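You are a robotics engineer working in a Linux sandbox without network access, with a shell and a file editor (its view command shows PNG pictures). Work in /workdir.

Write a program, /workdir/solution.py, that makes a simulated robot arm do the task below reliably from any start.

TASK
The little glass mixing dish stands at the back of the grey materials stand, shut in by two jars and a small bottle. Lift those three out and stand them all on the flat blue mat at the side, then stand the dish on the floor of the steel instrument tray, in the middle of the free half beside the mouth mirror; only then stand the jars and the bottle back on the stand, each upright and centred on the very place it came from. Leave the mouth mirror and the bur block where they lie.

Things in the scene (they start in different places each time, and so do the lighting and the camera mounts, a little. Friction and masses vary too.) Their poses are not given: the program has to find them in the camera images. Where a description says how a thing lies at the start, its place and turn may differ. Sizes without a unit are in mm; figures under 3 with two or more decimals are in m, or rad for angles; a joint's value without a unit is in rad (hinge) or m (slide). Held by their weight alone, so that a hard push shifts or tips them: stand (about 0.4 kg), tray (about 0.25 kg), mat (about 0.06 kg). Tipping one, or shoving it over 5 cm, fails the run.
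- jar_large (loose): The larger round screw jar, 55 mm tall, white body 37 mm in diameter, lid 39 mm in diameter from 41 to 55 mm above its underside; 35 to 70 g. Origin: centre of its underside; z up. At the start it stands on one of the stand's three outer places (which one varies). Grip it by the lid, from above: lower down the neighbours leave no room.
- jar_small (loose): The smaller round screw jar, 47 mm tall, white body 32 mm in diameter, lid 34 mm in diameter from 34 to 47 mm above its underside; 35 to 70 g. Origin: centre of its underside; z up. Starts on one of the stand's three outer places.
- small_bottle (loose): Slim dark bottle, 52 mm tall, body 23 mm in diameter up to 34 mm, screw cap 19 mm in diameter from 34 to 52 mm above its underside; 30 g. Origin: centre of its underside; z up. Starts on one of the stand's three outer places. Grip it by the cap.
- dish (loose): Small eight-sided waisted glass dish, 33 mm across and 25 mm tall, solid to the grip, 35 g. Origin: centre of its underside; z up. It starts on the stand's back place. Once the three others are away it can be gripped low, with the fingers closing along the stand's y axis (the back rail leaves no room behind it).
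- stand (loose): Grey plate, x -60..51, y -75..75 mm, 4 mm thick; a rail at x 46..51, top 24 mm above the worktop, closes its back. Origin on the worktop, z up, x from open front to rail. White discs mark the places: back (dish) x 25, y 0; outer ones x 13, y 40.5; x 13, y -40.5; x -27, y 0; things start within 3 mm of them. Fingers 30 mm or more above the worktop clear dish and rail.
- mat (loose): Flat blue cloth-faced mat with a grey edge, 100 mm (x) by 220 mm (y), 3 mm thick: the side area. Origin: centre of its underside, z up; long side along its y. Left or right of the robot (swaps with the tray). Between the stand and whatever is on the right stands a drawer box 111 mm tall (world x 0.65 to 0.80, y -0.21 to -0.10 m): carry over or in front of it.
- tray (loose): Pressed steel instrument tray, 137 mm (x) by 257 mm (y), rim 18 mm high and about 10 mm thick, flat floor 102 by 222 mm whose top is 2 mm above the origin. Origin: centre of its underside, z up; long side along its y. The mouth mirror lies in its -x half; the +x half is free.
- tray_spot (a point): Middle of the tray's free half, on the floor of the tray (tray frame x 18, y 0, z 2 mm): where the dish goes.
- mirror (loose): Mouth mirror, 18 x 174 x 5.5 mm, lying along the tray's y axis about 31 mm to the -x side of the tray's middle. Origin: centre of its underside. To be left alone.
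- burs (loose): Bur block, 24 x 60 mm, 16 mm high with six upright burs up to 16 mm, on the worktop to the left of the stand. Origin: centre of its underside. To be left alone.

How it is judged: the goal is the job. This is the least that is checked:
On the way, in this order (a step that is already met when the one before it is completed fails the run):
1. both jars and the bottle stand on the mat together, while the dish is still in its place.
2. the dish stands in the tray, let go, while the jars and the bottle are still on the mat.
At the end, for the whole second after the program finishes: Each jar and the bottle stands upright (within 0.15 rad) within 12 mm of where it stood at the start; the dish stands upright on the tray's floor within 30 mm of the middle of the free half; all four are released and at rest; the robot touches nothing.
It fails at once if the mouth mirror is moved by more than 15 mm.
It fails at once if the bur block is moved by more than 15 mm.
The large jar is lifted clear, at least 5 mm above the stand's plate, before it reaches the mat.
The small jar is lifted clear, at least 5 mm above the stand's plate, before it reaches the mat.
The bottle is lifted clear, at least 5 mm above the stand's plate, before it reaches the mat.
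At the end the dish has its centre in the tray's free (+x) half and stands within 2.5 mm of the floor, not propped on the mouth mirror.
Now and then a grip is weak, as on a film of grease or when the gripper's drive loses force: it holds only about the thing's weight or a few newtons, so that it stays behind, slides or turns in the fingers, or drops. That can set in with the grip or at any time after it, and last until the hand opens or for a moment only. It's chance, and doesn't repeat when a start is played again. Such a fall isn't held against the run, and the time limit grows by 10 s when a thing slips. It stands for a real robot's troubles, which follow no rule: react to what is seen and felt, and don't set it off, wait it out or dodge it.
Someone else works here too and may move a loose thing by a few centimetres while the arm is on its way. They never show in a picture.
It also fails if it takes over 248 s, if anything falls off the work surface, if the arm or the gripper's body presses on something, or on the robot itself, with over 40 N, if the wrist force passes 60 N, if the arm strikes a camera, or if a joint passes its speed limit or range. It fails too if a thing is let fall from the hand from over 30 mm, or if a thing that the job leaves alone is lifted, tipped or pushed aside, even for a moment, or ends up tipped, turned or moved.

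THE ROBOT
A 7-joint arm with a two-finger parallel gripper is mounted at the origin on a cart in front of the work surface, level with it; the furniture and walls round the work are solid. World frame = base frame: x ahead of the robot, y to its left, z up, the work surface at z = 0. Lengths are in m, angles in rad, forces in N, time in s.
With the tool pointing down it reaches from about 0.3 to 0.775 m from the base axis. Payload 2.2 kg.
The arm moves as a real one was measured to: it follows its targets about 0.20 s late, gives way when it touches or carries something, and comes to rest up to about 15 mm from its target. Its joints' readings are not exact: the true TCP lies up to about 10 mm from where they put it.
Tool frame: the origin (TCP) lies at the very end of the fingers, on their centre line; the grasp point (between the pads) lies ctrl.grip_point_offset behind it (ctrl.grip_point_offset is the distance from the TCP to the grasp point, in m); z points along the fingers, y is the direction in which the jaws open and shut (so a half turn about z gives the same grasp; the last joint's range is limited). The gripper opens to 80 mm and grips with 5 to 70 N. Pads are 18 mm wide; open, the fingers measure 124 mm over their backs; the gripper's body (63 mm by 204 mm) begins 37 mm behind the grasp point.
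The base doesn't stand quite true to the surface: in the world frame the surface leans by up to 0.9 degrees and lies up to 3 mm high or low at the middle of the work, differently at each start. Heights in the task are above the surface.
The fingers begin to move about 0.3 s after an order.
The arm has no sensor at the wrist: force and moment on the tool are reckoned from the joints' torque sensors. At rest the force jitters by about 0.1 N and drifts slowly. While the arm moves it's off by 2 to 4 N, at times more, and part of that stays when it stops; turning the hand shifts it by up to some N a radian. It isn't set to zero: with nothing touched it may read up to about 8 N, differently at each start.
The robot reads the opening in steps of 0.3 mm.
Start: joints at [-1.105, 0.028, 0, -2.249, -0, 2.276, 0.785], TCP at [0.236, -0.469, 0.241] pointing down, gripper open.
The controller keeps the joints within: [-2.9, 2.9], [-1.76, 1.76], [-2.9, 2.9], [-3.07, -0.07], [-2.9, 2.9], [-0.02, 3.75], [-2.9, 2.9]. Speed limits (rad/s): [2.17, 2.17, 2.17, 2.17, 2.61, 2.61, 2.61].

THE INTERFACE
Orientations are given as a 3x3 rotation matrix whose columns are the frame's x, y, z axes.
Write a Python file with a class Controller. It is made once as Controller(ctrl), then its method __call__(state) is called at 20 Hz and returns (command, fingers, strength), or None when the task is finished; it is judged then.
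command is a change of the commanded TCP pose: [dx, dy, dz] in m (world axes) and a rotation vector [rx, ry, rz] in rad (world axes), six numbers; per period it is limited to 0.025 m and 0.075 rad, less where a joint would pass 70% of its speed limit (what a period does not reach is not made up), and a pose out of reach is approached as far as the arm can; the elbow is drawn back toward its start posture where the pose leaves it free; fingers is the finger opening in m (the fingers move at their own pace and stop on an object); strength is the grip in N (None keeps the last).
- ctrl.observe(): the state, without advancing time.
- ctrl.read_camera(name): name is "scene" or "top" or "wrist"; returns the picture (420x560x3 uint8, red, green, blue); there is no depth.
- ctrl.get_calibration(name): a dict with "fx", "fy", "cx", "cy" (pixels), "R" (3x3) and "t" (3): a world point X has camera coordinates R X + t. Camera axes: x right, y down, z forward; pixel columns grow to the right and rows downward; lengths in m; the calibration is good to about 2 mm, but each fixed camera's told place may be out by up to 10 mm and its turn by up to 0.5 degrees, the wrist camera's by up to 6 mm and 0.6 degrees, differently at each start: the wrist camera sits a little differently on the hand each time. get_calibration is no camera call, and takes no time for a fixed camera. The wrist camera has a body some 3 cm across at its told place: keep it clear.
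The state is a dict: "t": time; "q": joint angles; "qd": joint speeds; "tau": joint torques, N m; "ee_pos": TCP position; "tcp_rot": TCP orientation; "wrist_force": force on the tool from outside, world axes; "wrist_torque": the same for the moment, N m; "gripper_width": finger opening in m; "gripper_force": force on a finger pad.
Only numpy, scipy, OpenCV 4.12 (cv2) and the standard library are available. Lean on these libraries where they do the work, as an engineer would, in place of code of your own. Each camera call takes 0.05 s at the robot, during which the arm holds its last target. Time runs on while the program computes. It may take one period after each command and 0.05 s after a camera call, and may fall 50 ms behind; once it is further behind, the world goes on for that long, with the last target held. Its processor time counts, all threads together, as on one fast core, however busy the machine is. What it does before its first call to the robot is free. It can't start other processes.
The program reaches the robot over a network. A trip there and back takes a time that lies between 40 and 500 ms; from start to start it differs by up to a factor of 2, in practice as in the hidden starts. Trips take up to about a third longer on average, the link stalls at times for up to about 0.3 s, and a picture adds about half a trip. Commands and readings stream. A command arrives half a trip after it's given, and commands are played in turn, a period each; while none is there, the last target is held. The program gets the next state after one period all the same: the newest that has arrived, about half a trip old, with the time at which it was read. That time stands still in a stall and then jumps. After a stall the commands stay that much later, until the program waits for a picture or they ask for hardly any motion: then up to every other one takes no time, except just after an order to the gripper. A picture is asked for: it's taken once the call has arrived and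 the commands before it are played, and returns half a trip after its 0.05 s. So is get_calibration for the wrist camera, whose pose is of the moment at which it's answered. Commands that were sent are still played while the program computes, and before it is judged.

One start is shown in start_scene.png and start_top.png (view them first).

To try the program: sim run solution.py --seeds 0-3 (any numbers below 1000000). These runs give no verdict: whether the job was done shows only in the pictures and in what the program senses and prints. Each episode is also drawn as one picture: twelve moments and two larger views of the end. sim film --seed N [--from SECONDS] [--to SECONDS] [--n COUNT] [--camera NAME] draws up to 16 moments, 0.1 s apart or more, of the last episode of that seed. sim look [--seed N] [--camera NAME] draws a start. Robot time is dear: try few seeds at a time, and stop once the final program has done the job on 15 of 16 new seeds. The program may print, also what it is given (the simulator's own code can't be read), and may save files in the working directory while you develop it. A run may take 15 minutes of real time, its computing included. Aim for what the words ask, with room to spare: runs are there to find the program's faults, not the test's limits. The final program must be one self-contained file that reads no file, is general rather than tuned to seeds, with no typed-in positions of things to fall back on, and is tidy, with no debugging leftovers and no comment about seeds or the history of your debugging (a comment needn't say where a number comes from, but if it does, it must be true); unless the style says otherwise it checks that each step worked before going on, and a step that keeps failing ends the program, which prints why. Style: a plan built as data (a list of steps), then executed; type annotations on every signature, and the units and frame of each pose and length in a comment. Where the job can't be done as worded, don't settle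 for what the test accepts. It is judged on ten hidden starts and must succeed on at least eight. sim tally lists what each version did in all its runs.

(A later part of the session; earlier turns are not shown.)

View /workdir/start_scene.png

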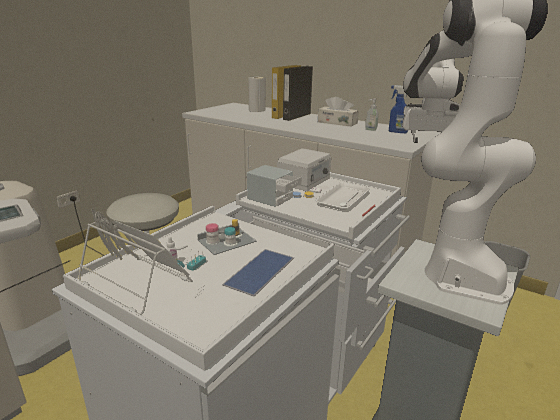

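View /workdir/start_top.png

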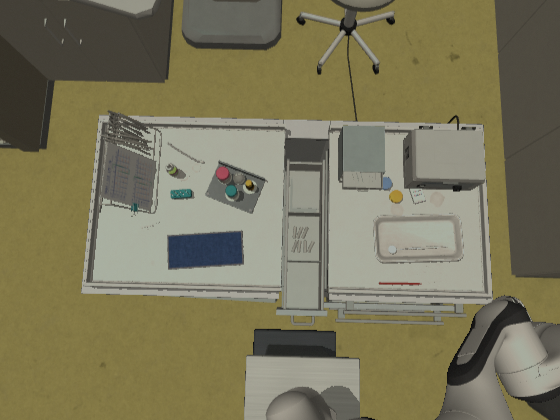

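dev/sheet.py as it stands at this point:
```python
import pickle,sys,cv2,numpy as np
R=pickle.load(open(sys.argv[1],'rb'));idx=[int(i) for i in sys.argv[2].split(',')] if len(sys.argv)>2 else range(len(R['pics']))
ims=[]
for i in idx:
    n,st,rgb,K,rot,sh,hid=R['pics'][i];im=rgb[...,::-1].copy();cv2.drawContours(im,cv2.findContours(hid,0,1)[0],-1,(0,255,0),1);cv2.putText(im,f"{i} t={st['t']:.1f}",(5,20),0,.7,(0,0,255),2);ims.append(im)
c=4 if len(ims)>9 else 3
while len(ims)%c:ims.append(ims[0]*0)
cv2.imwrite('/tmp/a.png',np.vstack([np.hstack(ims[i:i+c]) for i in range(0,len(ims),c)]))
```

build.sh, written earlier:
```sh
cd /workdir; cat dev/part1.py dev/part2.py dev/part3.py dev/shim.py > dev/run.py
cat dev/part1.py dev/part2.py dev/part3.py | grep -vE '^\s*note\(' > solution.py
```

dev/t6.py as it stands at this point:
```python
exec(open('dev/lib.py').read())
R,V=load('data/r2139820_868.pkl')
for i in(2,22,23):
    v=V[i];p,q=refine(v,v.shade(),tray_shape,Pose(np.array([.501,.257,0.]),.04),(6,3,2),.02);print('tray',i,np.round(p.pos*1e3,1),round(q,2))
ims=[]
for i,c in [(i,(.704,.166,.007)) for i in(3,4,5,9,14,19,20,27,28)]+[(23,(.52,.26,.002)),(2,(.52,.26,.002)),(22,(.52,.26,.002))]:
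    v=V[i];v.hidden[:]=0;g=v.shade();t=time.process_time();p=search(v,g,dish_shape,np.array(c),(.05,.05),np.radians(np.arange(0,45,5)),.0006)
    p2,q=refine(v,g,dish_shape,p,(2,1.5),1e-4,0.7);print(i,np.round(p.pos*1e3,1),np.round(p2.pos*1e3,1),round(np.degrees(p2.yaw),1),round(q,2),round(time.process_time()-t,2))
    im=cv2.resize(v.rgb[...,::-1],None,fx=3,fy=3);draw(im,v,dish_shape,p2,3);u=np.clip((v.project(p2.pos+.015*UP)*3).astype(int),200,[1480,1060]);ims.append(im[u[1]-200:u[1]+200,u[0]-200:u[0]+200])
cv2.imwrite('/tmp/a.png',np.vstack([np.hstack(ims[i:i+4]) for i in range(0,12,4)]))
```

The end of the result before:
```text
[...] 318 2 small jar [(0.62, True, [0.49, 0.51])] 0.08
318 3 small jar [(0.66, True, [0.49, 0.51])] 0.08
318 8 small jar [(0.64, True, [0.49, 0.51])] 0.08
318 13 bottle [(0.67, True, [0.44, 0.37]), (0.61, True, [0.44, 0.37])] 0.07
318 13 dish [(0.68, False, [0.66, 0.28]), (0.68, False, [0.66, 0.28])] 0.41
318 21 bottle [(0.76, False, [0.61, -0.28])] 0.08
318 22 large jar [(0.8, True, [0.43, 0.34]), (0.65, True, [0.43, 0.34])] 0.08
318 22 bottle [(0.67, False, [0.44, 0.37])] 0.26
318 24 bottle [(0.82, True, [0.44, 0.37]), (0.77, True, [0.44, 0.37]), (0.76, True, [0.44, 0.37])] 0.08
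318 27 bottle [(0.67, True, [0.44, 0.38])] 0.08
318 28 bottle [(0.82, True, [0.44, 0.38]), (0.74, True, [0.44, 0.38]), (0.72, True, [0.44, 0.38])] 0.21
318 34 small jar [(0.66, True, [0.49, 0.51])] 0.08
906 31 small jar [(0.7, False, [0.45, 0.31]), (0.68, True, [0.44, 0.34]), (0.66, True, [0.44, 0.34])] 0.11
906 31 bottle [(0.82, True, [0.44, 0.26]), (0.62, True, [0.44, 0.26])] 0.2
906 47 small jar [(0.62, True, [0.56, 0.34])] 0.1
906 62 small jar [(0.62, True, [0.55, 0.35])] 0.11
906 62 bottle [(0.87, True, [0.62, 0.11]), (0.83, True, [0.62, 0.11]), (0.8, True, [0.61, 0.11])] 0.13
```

```bash
cd /workdir; sh dev/build.sh; time sim run dev/run.py --seeds 10-13
```

```bash
cd /workdir; python3 - <<'E'
exec(open('dev/lib.py').read())
ims=[]
for f,i in [('2145596_318',22),('2145596_318',24),('2145596_318',28),('2143574_906',31),('2143574_906',62),('2145596_318',21)]:
    R,V=load(f'data/r{f}.pkl');v=V[i];im=v.rgb[...,::-1].copy();m=v.coloured(24);cv2.drawContours(im,cv2.findContours(m,0,1)[0],-1,(0,0,255),1);ims.append(im)
cv2.imwrite('/tmp/b.png',np.vstack([np.hstack(ims[:3]),np.hstack(ims[3:])]))
E
```

View /tmp/b.png

```text
seed 10: ran (135.61 s, 3.52 s of it while the program computed)
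  peaks (forces smoothed over 0.04 s; joint_speed as a share of its limit): {'wrist_N': 5.09, 'joint_speed': 0.47}
  printed:
     27.3 s  the large jar stands on the mat, 3.2 mm from its spot
     42.3 s  the bottle stands on the mat, 2.0 mm from its spot
     57.1 s  the small jar stands on the mat, 1.6 mm from its spot
     76.5 s  the dish stands on the tray, 2.3 mm from its spot
     94.3 s  the small jar stands on the stand, 2.2 mm from its spot
    111.5 s  the bottle stands on the stand, 3.5 mm from its spot
    128.6 s  the large jar stands on the stand, 1.7 mm from its spot
    133.9 s  done
    saved data/r2152257_319
seed 11: ran (105.12 s, 6.74 s of it while the program computed)
  peaks (forces smoothed over 0.04 s; joint_speed as a share of its limit): {'wrist_N': 5.96, 'joint_speed': 0.6}
  printed:
     26.9 s  the bottle stands on the mat, 2.3 mm from its spot
     43.9 s  the large jar stands on the mat, 4.2 mm from its spot
     59.1 s  the small jar stands on the mat, 1.6 mm from its spot
     80.3 s  looking for the dish
    103.0 s  gave up: the dish is nowhere on the worktop
    saved data/r2152109_725
seed 12: ran (134.47 s, 3.62 s of it while the program computed)
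  peaks (forces smoothed over 0.04 s; joint_speed as a share of its limit): {'wrist_N': 4.88, 'joint_speed': 0.5}
  printed:
     25.3 s  the bottle stands on the mat, 1.4 mm from its spot
     39.6 s  the large jar stands on the mat, 2.5 mm from its spot
     54.0 s  the small jar stands on the mat, 1.7 mm from its spot
     67.1 s  the tray is not seen where it was
     77.4 s  the dish stands on the tray, 0.9 mm from its spot
     95.9 s  the small jar stands on the stand, 2.0 mm from its spot
    111.1 s  the large jar stands on the stand, 2.5 mm from its spot
    127.0 s  the bottle stands on the stand, 3.7 mm from its spot
    132.8 s  done
    saved data/r2152301_851
seed 13: ran (143.17 s, 3.73 s of it while the program computed)
  peaks (forces smoothed over 0.04 s; joint_speed as a share of its limit): {'wrist_N': 6.23, 'joint_speed': 0.53}; upsets: ['mat was moved 32 mm at 7.1 s']
  printed:
     26.7 s  the bottle stands on the mat, 1.5 mm from its spot
     41.2 s  the small jar stands on the mat, 1.7 mm from its spot
     55.7 s  the large jar stands on the mat, 2.9 mm from its spot
     65.5 s  dish: it slipped out of the fingers
     83.8 s  the dish stands on the tray, 2.5 mm from its spot
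    102.2 s  the large jar stands on the stand, 2.0 mm from its spot
    118.8 s  the small jar stands on the stand, 1.3 mm from its spot
    134.3 s  the bottle stands on the stand, 2.5 mm from its spot
    141.5 s  done
    saved data/r2152370_820
seed 10 drawn, picture: /workdir/pics/film_11_10.png
seed 11 drawn, picture: /workdir/pics/film_11_11.png
seed 12 drawn, picture: /workdir/pics/film_11_12.png
seed 13 drawn, picture: /workdir/pics/film_11_13.png
4 run

real	1m51.857s
user	0m0.028s
sys	0m0.000s
```

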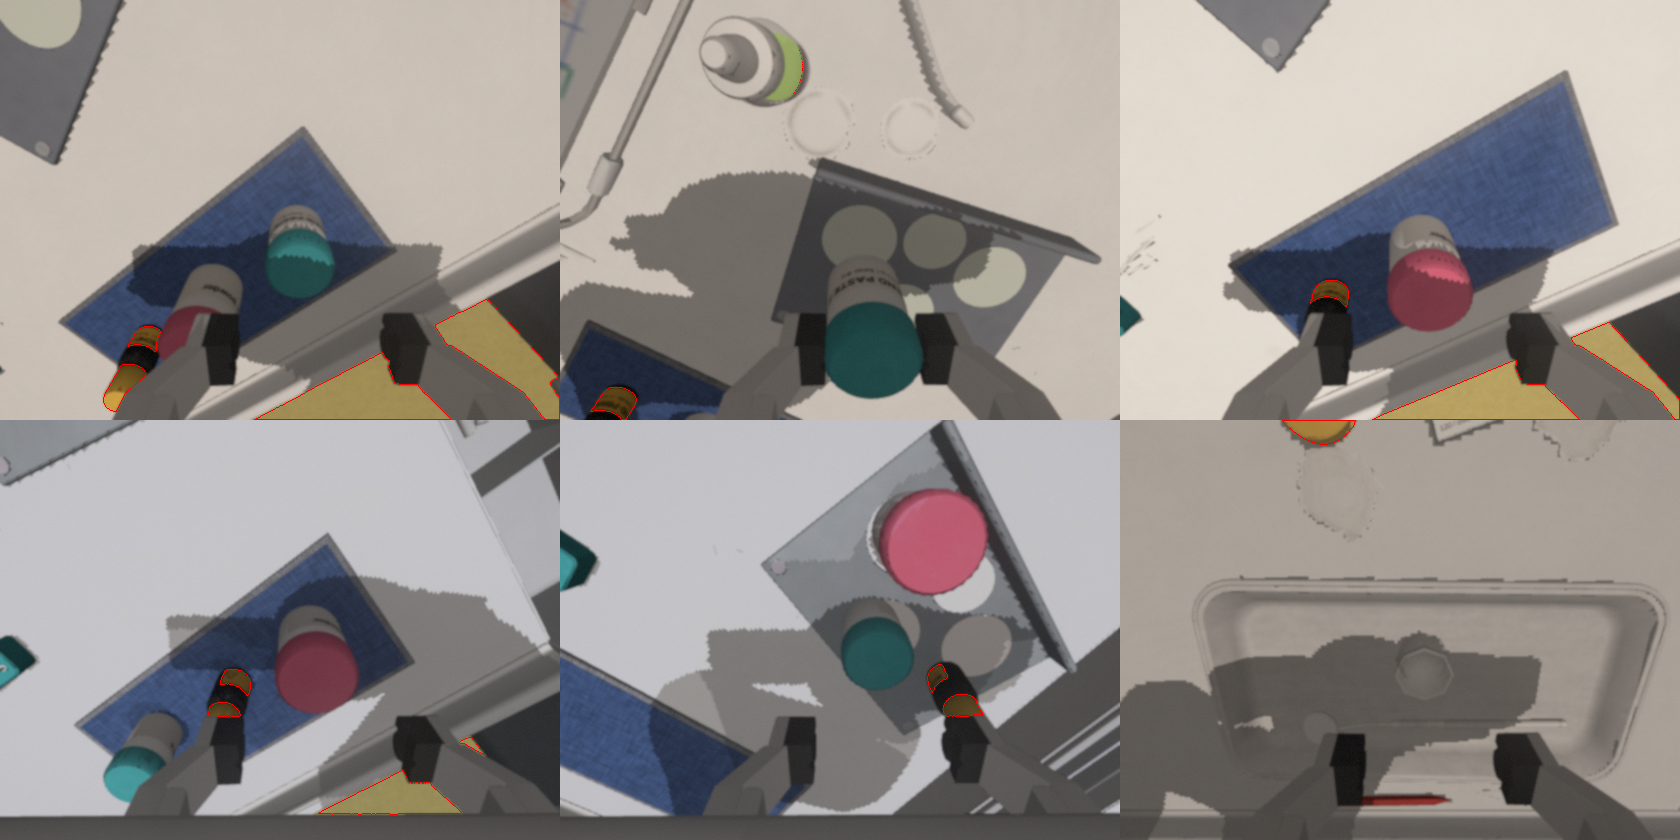

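```bash
cd /workdir; awk '$1>60 && $1<86' data/r2152109_725.txt; echo; grep -E "tray|dish" data/r2152301_851.txt; echo;  awk '$1>60 && $1<72' data/r2152370_820.txt; python3 - <<'E'
import pickle,numpy as np
R=pickle.load(open('data/r2152370_820.pkl','rb'))
for st,s,o in R['log']:
    if 62.6<st['t']<66.5:print(round(st['t'],2),np.round(st['ee_pos']*1e3),round(st['gripper_width']*1e3,1),round(st['gripper_force'],1),end=' | ')
E
python3 dev/sheet.py data/r2152109_725.pkl 19,20,21,22,23,24
```

View /tmp/a.png

```text
61.81 PIC 17 wrist_view
61.81 fixture mat [435.4 270.2  -1.2] 2.97 moved [1.8 0.2 1. ] share [0.93, 0.93]
61.81 fits bottle [(1.0, False, 1), (1.0, False, 1), (0.7, False, 13)]
61.81 thing bottle [433.6 337.    1.8] -10.47 moved [-0.5 -0.5  0. ] share 1.00 
61.81 fits large jar [(0.96, False, 1), (0.95, False, 1)]
61.81 thing large jar [439.1 270.2   1.8] 13.92 moved [-0.5 -0.5  0. ] share 0.96 
61.81 fits small jar [(1.0, False, 1), (1.0, False, 1)]
61.81 thing small jar [440.6 201.1   1.8] 17.33 moved [ 0.2 -0.7  0. ] share 1.00 
61.81 route 1 [408.5 270.  157.8   0.    0.    0. ] [526.  203.7 121.  -65.3   0.    0. ] [ 643.5  137.5   84.2 -130.6    0.     0. ]
64.39 PIC 18 wrist_view
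64.39 fixture stand [616.9 140.4  -0.5] -7.83 moved [-1.9 -0.3  0.3] share [0.72, 0.72]
64.39 fits dish [(0.67, False, 1), (0.54, False, 13)]
64.39 thing dish [641.3 138.3   3.5] 19.65 moved [-0.3  1.3 -0. ] share 0.67 
67.15 PIC 19 wrist_view
67.15 fits dish [(0.56, False, 2), (0.56, False, 2)]
67.15 grip error [-1.7 -0.7  0.6]
68.29 width 31.76 25.00
68.29 in hand [ 1.8  0.  -7.6]
69.29 route 3 [ 632.5  136.3   73.1 -136.7    0.     0. ] [522.9 -58.   71.  -93.    0.    0. ] [ 473.2 -352.3   49.   -49.3    0.     0. ]
74.00 PIC 20 wrist_view
74.00 fixture tray [ 461.9 -350.9    1.8] -2.79 moved [6.7 0.6 0.4] share [0.75, 0.75]
77.01 touch [-1.9  2.4  6.1] 5.54
80.32 PIC 21 wrist_view
80.32 fixture tray [ 460.9 -350.8    1.3] -2.71 moved [-1.1  0.1 -0.5] share [0.86, 0.87]
80.32 fits dish [(0.55, False, 1), (0.55, False, 1)]
80.32 PRINT  80.3 s  looking for the dish
80.32 route 1 [ 473.1 -345.4   92.8  -49.3    0.     0. ] [ 463.5 -348.5  127.   -24.6    0.     0. ] [ 453.9 -351.6  161.3    0.     0.     0. ]
82.04 PIC 22 wrist_view
82.04 fits dish [(0.43, False, 4), (0.43, False, 4), (0.38, False, 112), (0.34, False, 101)]
82.04 route 1 [ 453.9 -351.6  161.3    0.     0.     0. ] [ 436.9 -365.8  161.3    0.     0.     0. ] [ 420.  -380.   161.3    0.     0.     0. ]
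83.89 PIC 23 wrist_view
83.89 fits dish [(0.43, False, 27), (0.35, False, 104), (0.33, False, 148), (0.33, False, 125)]
83.89 route 1 [ 420.  -380.   161.3    0.     0.     0. ] [ 510.  -380.   161.2    0.     0.     0. ] [ 600.  -380.   161.2    0.     0.     0. ]

0.51 top tray [ 499.1 -236.    -0. ] -6.91 0.91
5.68 fixture tray [ 505.7 -247.4   -1.6] -6.15 moved [  6.6 -11.3  -1.5] share [0.82, 0.87]
58.83 fits dish [(0.91, False, 1), (0.91, False, 1)]
58.83 thing dish [649.5 197.4   6.6] 16.62 moved [-0.1 -0.9 -0. ] share 0.91 
61.44 fits dish [(0.79, False, 3), (0.79, False, 3)]
61.44 thing dish [646.9 197.1   6.6] 16.94 moved [-2.6 -0.3  0.1] share 0.79 
67.14 fixture tray [ 502.6 -242.5   -1.2] -6.37 moved [-3.1  4.9  0.4] share [0.49, 0.5]
67.14 PRINT  67.1 s  the tray is not seen where it was
69.52 fixture tray [ 505.  -250.5    3.9] -6.09 moved [-0.8 -3.1  5.5] share [0.9, 0.9]
71.65 fixture tray [ 503.7 -248.7    4.2] -6.35 moved [-1.3  1.8  0.3] share [0.76, 0.76]
77.40 fixture tray [ 503.4 -249.4    4. ] -6.41 moved [-0.3 -0.7 -0.2] share [0.84, 0.83]
77.40 fits dish [(0.99, False, 1), (0.99, False, 1)]
77.40 thing dish [ 522.  -251.9    5.9] 18.11 moved [ 0.7 -0.5 -0.1] share 0.99 
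77.40 PRINT  77.4 s  the dish stands on the tray, 0.9 mm from its spot
132.82 fixture tray [ 505.2 -250.2    4.1] -6.12 moved [ 1.8 -0.8  0.1] share [0.87, 0.87]
132.82 fits dish [(0.79, False, 0), (0.79, False, 0)]
132.82 thing dish [ 523.5 -252.9    6.1] 18.92 moved [-0.3 -0.3  0. ] share 0.79 

60.66 PIC 20 wrist_view
60.66 fixture stand [661.9 189.4   3.1] -8.68 moved [-1.4 -0.9  0. ] share [0.77, 0.77]
60.66 fits dish [(0.86, False, 1), (0.86, False, 1)]
60.66 thing dish [685.6 186.1   7. ] 4.95 moved [-1.   0.6 -0. ] share 0.86 
63.18 PIC 21 wrist_view
63.18 fits dish [(0.76, False, 2), (0.76, False, 2)]
63.18 thing dish [683.7 186.9   7. ] 4.69 moved [-2.   0.8 -0. ] share 0.76 
63.18 grip error [ 0.4 -2.   0.5]
64.16 width 31.41 25.00
64.16 in hand [-0.6  0.  -7.5]
65.15 route 1 [ 676.5  183.1   56.6 -151.5    0.     0. ] [ 463.8 -174.7   52.3 -141.6    0.     0. ] [ 491.  -332.6   47.9 -131.6    0.     0. ]
65.45 PRINT  65.5 s  dish: it slipped out of the fingers
68.29 route 1 [ 668.5  172.1  104.1 -151.3    0.     0. ] [ 677.6  178.7   96.1 -151.4    0.     0. ] [ 686.7  185.2   88.1 -151.5    0.     0. ]
69.36 PIC 22 wrist_view
69.36 fixture stand [662.5 188.9   3.1] -8.71 moved [ 0.6 -0.4 -0. ] share [0.77, 0.77]
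69.36 fits dish [(0.88, False, 2), (0.88, False, 2)]
69.36 thing dish [685.7 184.2   7. ] 37.30 moved [-1.6 -0.6 -0.1] share 0.88 
71.88 PIC 23 wrist_view
71.88 fits dish [(0.78, False, 3), (0.78, False, 3)]
71.88 thing dish [683.2 185.2   6.9] 36.38 moved [-2.5  0.9 -0.1] share 0.78 
71.88 grip error [ 0.7 -0.8  0.6]
62.62 [682. 184.  15.] 51.0 0.0 | 62.67 [683. 184.  14.] 51.0 0.0 | 62.71 [683. 184.  14.] 51.0 0.0 | 62.76 [683. 184.  14.] 51.0 0.0 | 63.28 [684. 185.  15.] 51.0 0.0 | 63.36 [684. 185.  15.] 51.0 0.0 | 63.41 [684. 185.  15.] 51.0 0.0 | 63.46 [684. 185.  15.] 51.0 0.0 | 63.51 [684. 185.  15.] 51.0 0.0 | 63.56 [684. 185.  15.] 51.0 0.0 | 63.6 [684. 185.  15.] 51.0 0.0 | 63.65 [684. 185.  15.] 51.0 0.0 | 63.7 [684. 185.  15.] 51.0 0.0 | 63.73 [684. 185.  15.] 51.0 0.0 | 63.78 [684. 185.  15.] 50.3 0.0 | 63.85 [684. 185.  15.] 45.7 0.0 | 63.9 [684. 185.  15.] 40.8 0.0 | 63.95 [684. 185.  15.] 35.9 0.1 | 64.0 [684. 185.  15.] 31.4 25.3 | 64.05 [684. 185.  15.] 31.4 25.0 | 64.11 [684. 185.  15.] 31.4 25.0 | 64.16 [684. 185.  15.] 31.4 25.0 | 64.17 [684. 185.  15.] 31.4 25.0 | 64.22 [684. 185.  14.] 30.4 5.9 | 64.28 [684. 185.  14.] 30.4 1.8 | 64.33 [684. 185.  14.] 30.4 1.5 | 64.37 [684. 185.  14.] 30.4 1.4 | 64.37 [684. 185.  14.] 30.4 1.4 | 64.37 [684. 185.  14.] 30.4 1.4 | 64.37 [684. 185.  14.] 30.4 1.4 | 64.37 [684. 185.  14.] 30.4 1.4 | 64.65 [684. 185.  14.] 30.4 1.4 | 64.7 [684. 185.  14.] 30.4 1.4 | 64.75 [684. 185.  14.] 30.4 1.4 | 64.8 [684. 185.  14.] 30.4 1.4 | 64.85 [684. 185.  14.] 30.4 1.4 | 64.91 [684. 185.  14.] 30.4 1.4 | 64.96 [684. 185.  14.] 30.4 1.4 | 65.01 [684. 185.  15.] 30.4 1.4 | 65.05 [685. 185.  15.] 30.4 1.4 | 65.1 [684. 185.  15.] 30.4 1.4 | 65.15 [684. 185.  16.] 30.4 1.4 | 65.2 [684. 185.  18.] 30.4 1.4 | 65.26 [684. 185.  22.] 30.4 1.4 | 65.31 [685. 185.  27.] 30.4 1.4 | 65.36 [686. 185.  32.] 30.4 1.4 | 65.4 [686. 185.  36.] 27.9 0.0 | 65.45 [687. 185.  41.] 18.1 0.0 | 65.49 [687. 185.  44.] 9.8 0.0 | 65.53 [687. 185.  47.]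 4.2 0.0 | 65.6 [686. 185.  50.] 1.0 0.0 | 65.65 [686. 185.  51.] 0.3 0.0 | 65.71 [685. 185.  52.] 0.3 0.0 | 65.76 [685. 185.  51.] 0.3 0.0 | 66.03 [678. 177.  48.] 0.3 0.0 | 66.08 [677. 175.  49.] 0.3 0.0 | 66.15 [676. 174.  49.] 0.3 0.0 | 66.19 [676. 174.  49.] 0.3 0.0 | 66.24 [676. 174.  50.] 0.3 0.0 | 66.29 [675. 174.  50.] 0.3 0.0 | 66.34 [675. 175.  50.] 0.3 0.0 | 66.39 [675. 175.  50.] 0.3 0.0 | 66.44 [675. 175.  50.] 0.3 0.0 | 66.48 [675. 175.  50.] 0.3 0.0 |
```

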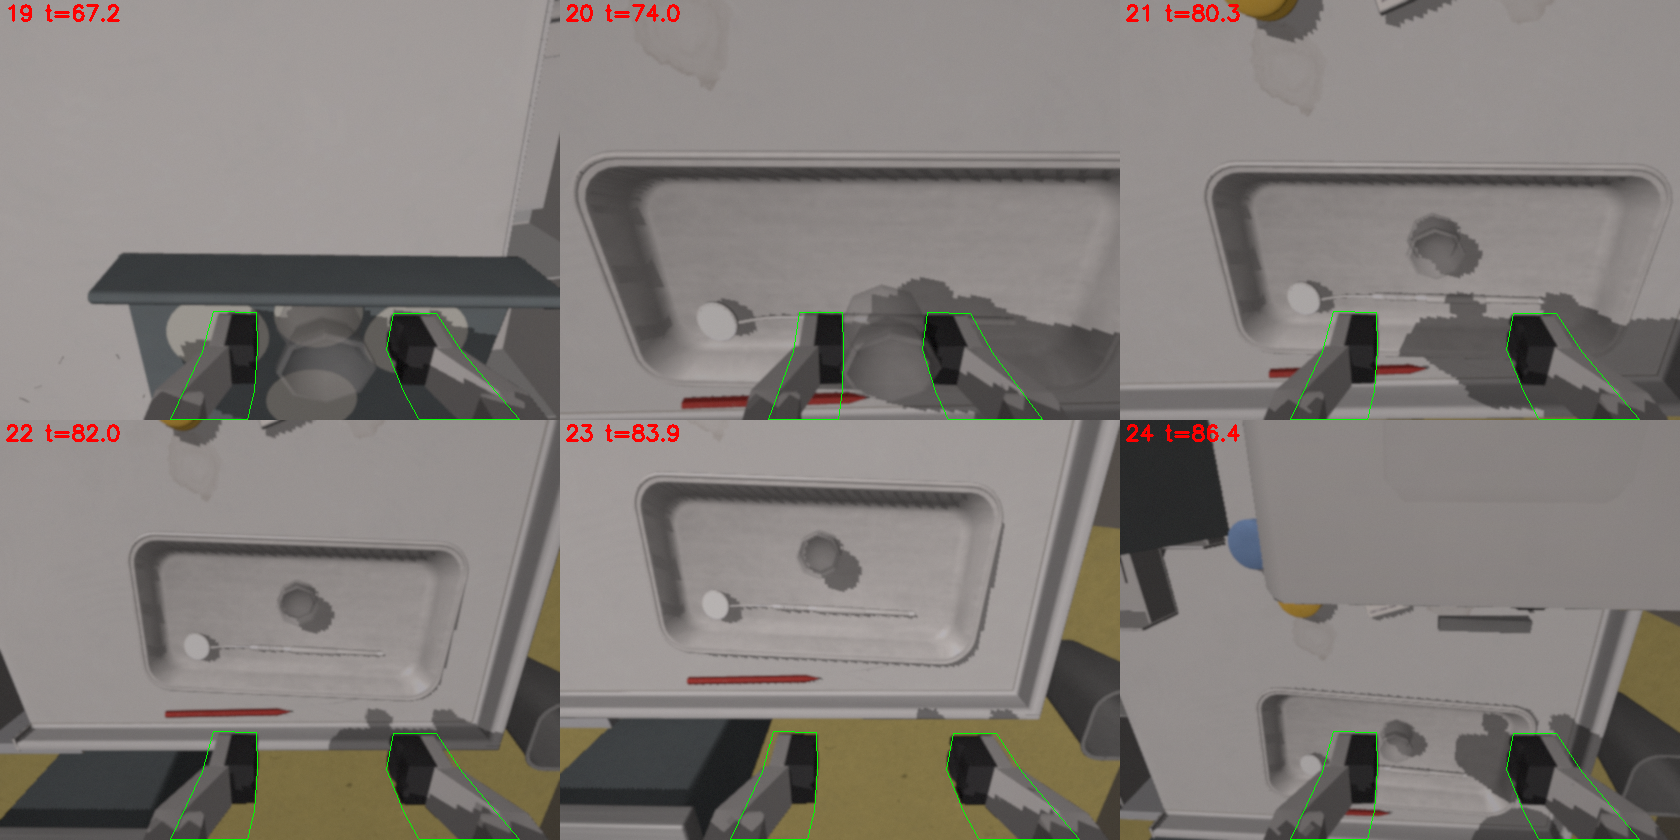

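```bash
cd /workdir; cat > dev/dishset.py <<'E'
exec(open('dev/lib.py').read())
import re
def dishset():
    out=[]
    for f in sorted(glob.glob('data/r*.pkl'))[1:]:
        R,V=load(f);pic=0
        for n in R['notes']:
            w=n.split()
            if w[1]=='PIC':pic=int(w[2])
            if w[1]=='thing' and w[2]=='dish':out.append((f[-7:-4],pic,V[pic],np.array(re.search(r'\[(.*?)\]',n)[1].split(),float)/1e3))
        if '_725' in f:
            out+=[('725',19,V[19],np.array([.6395,.1383,.0035]))]+[('725',i,V[i],np.array([.479,-.350,.002])) for i in(21,22,23)]
    return out
E
cat > dev/t11.py <<'E'
exec(open('dev/dishset.py').read())
ims=[]
for n,i,v,p in dishset():
    if v.eye[2]<.13 or n=='906' and i==24:continue
    X,Y=np.meshgrid(np.linspace(.036,-.028,280),np.linspace(.032,-.032,280),indexing='ij')
    uv=v.project(np.dstack([X,Y,X*0+.025])+p).astype(np.float32);a=cv2.remap(v.shade(),uv,None,cv2.INTER_CUBIC);lo,hi=np.percentile(a,[2,99.5]);a=np.clip((a-lo)/(hi-lo)*255,0,255).astype(np.uint8)
    cv2.putText(a,f'{n} {i} {hi-lo:.0f}',(3,15),0,.5,255);ims.append(a)
while len(ims)%7:ims.append(ims[0]*0)
cv2.imwrite('/tmp/a.png',np.vstack([np.hstack(ims[i:i+7]) for i in range(0,len(ims),7)]))
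E
python3 dev/t11.py
```

View /tmp/a.png

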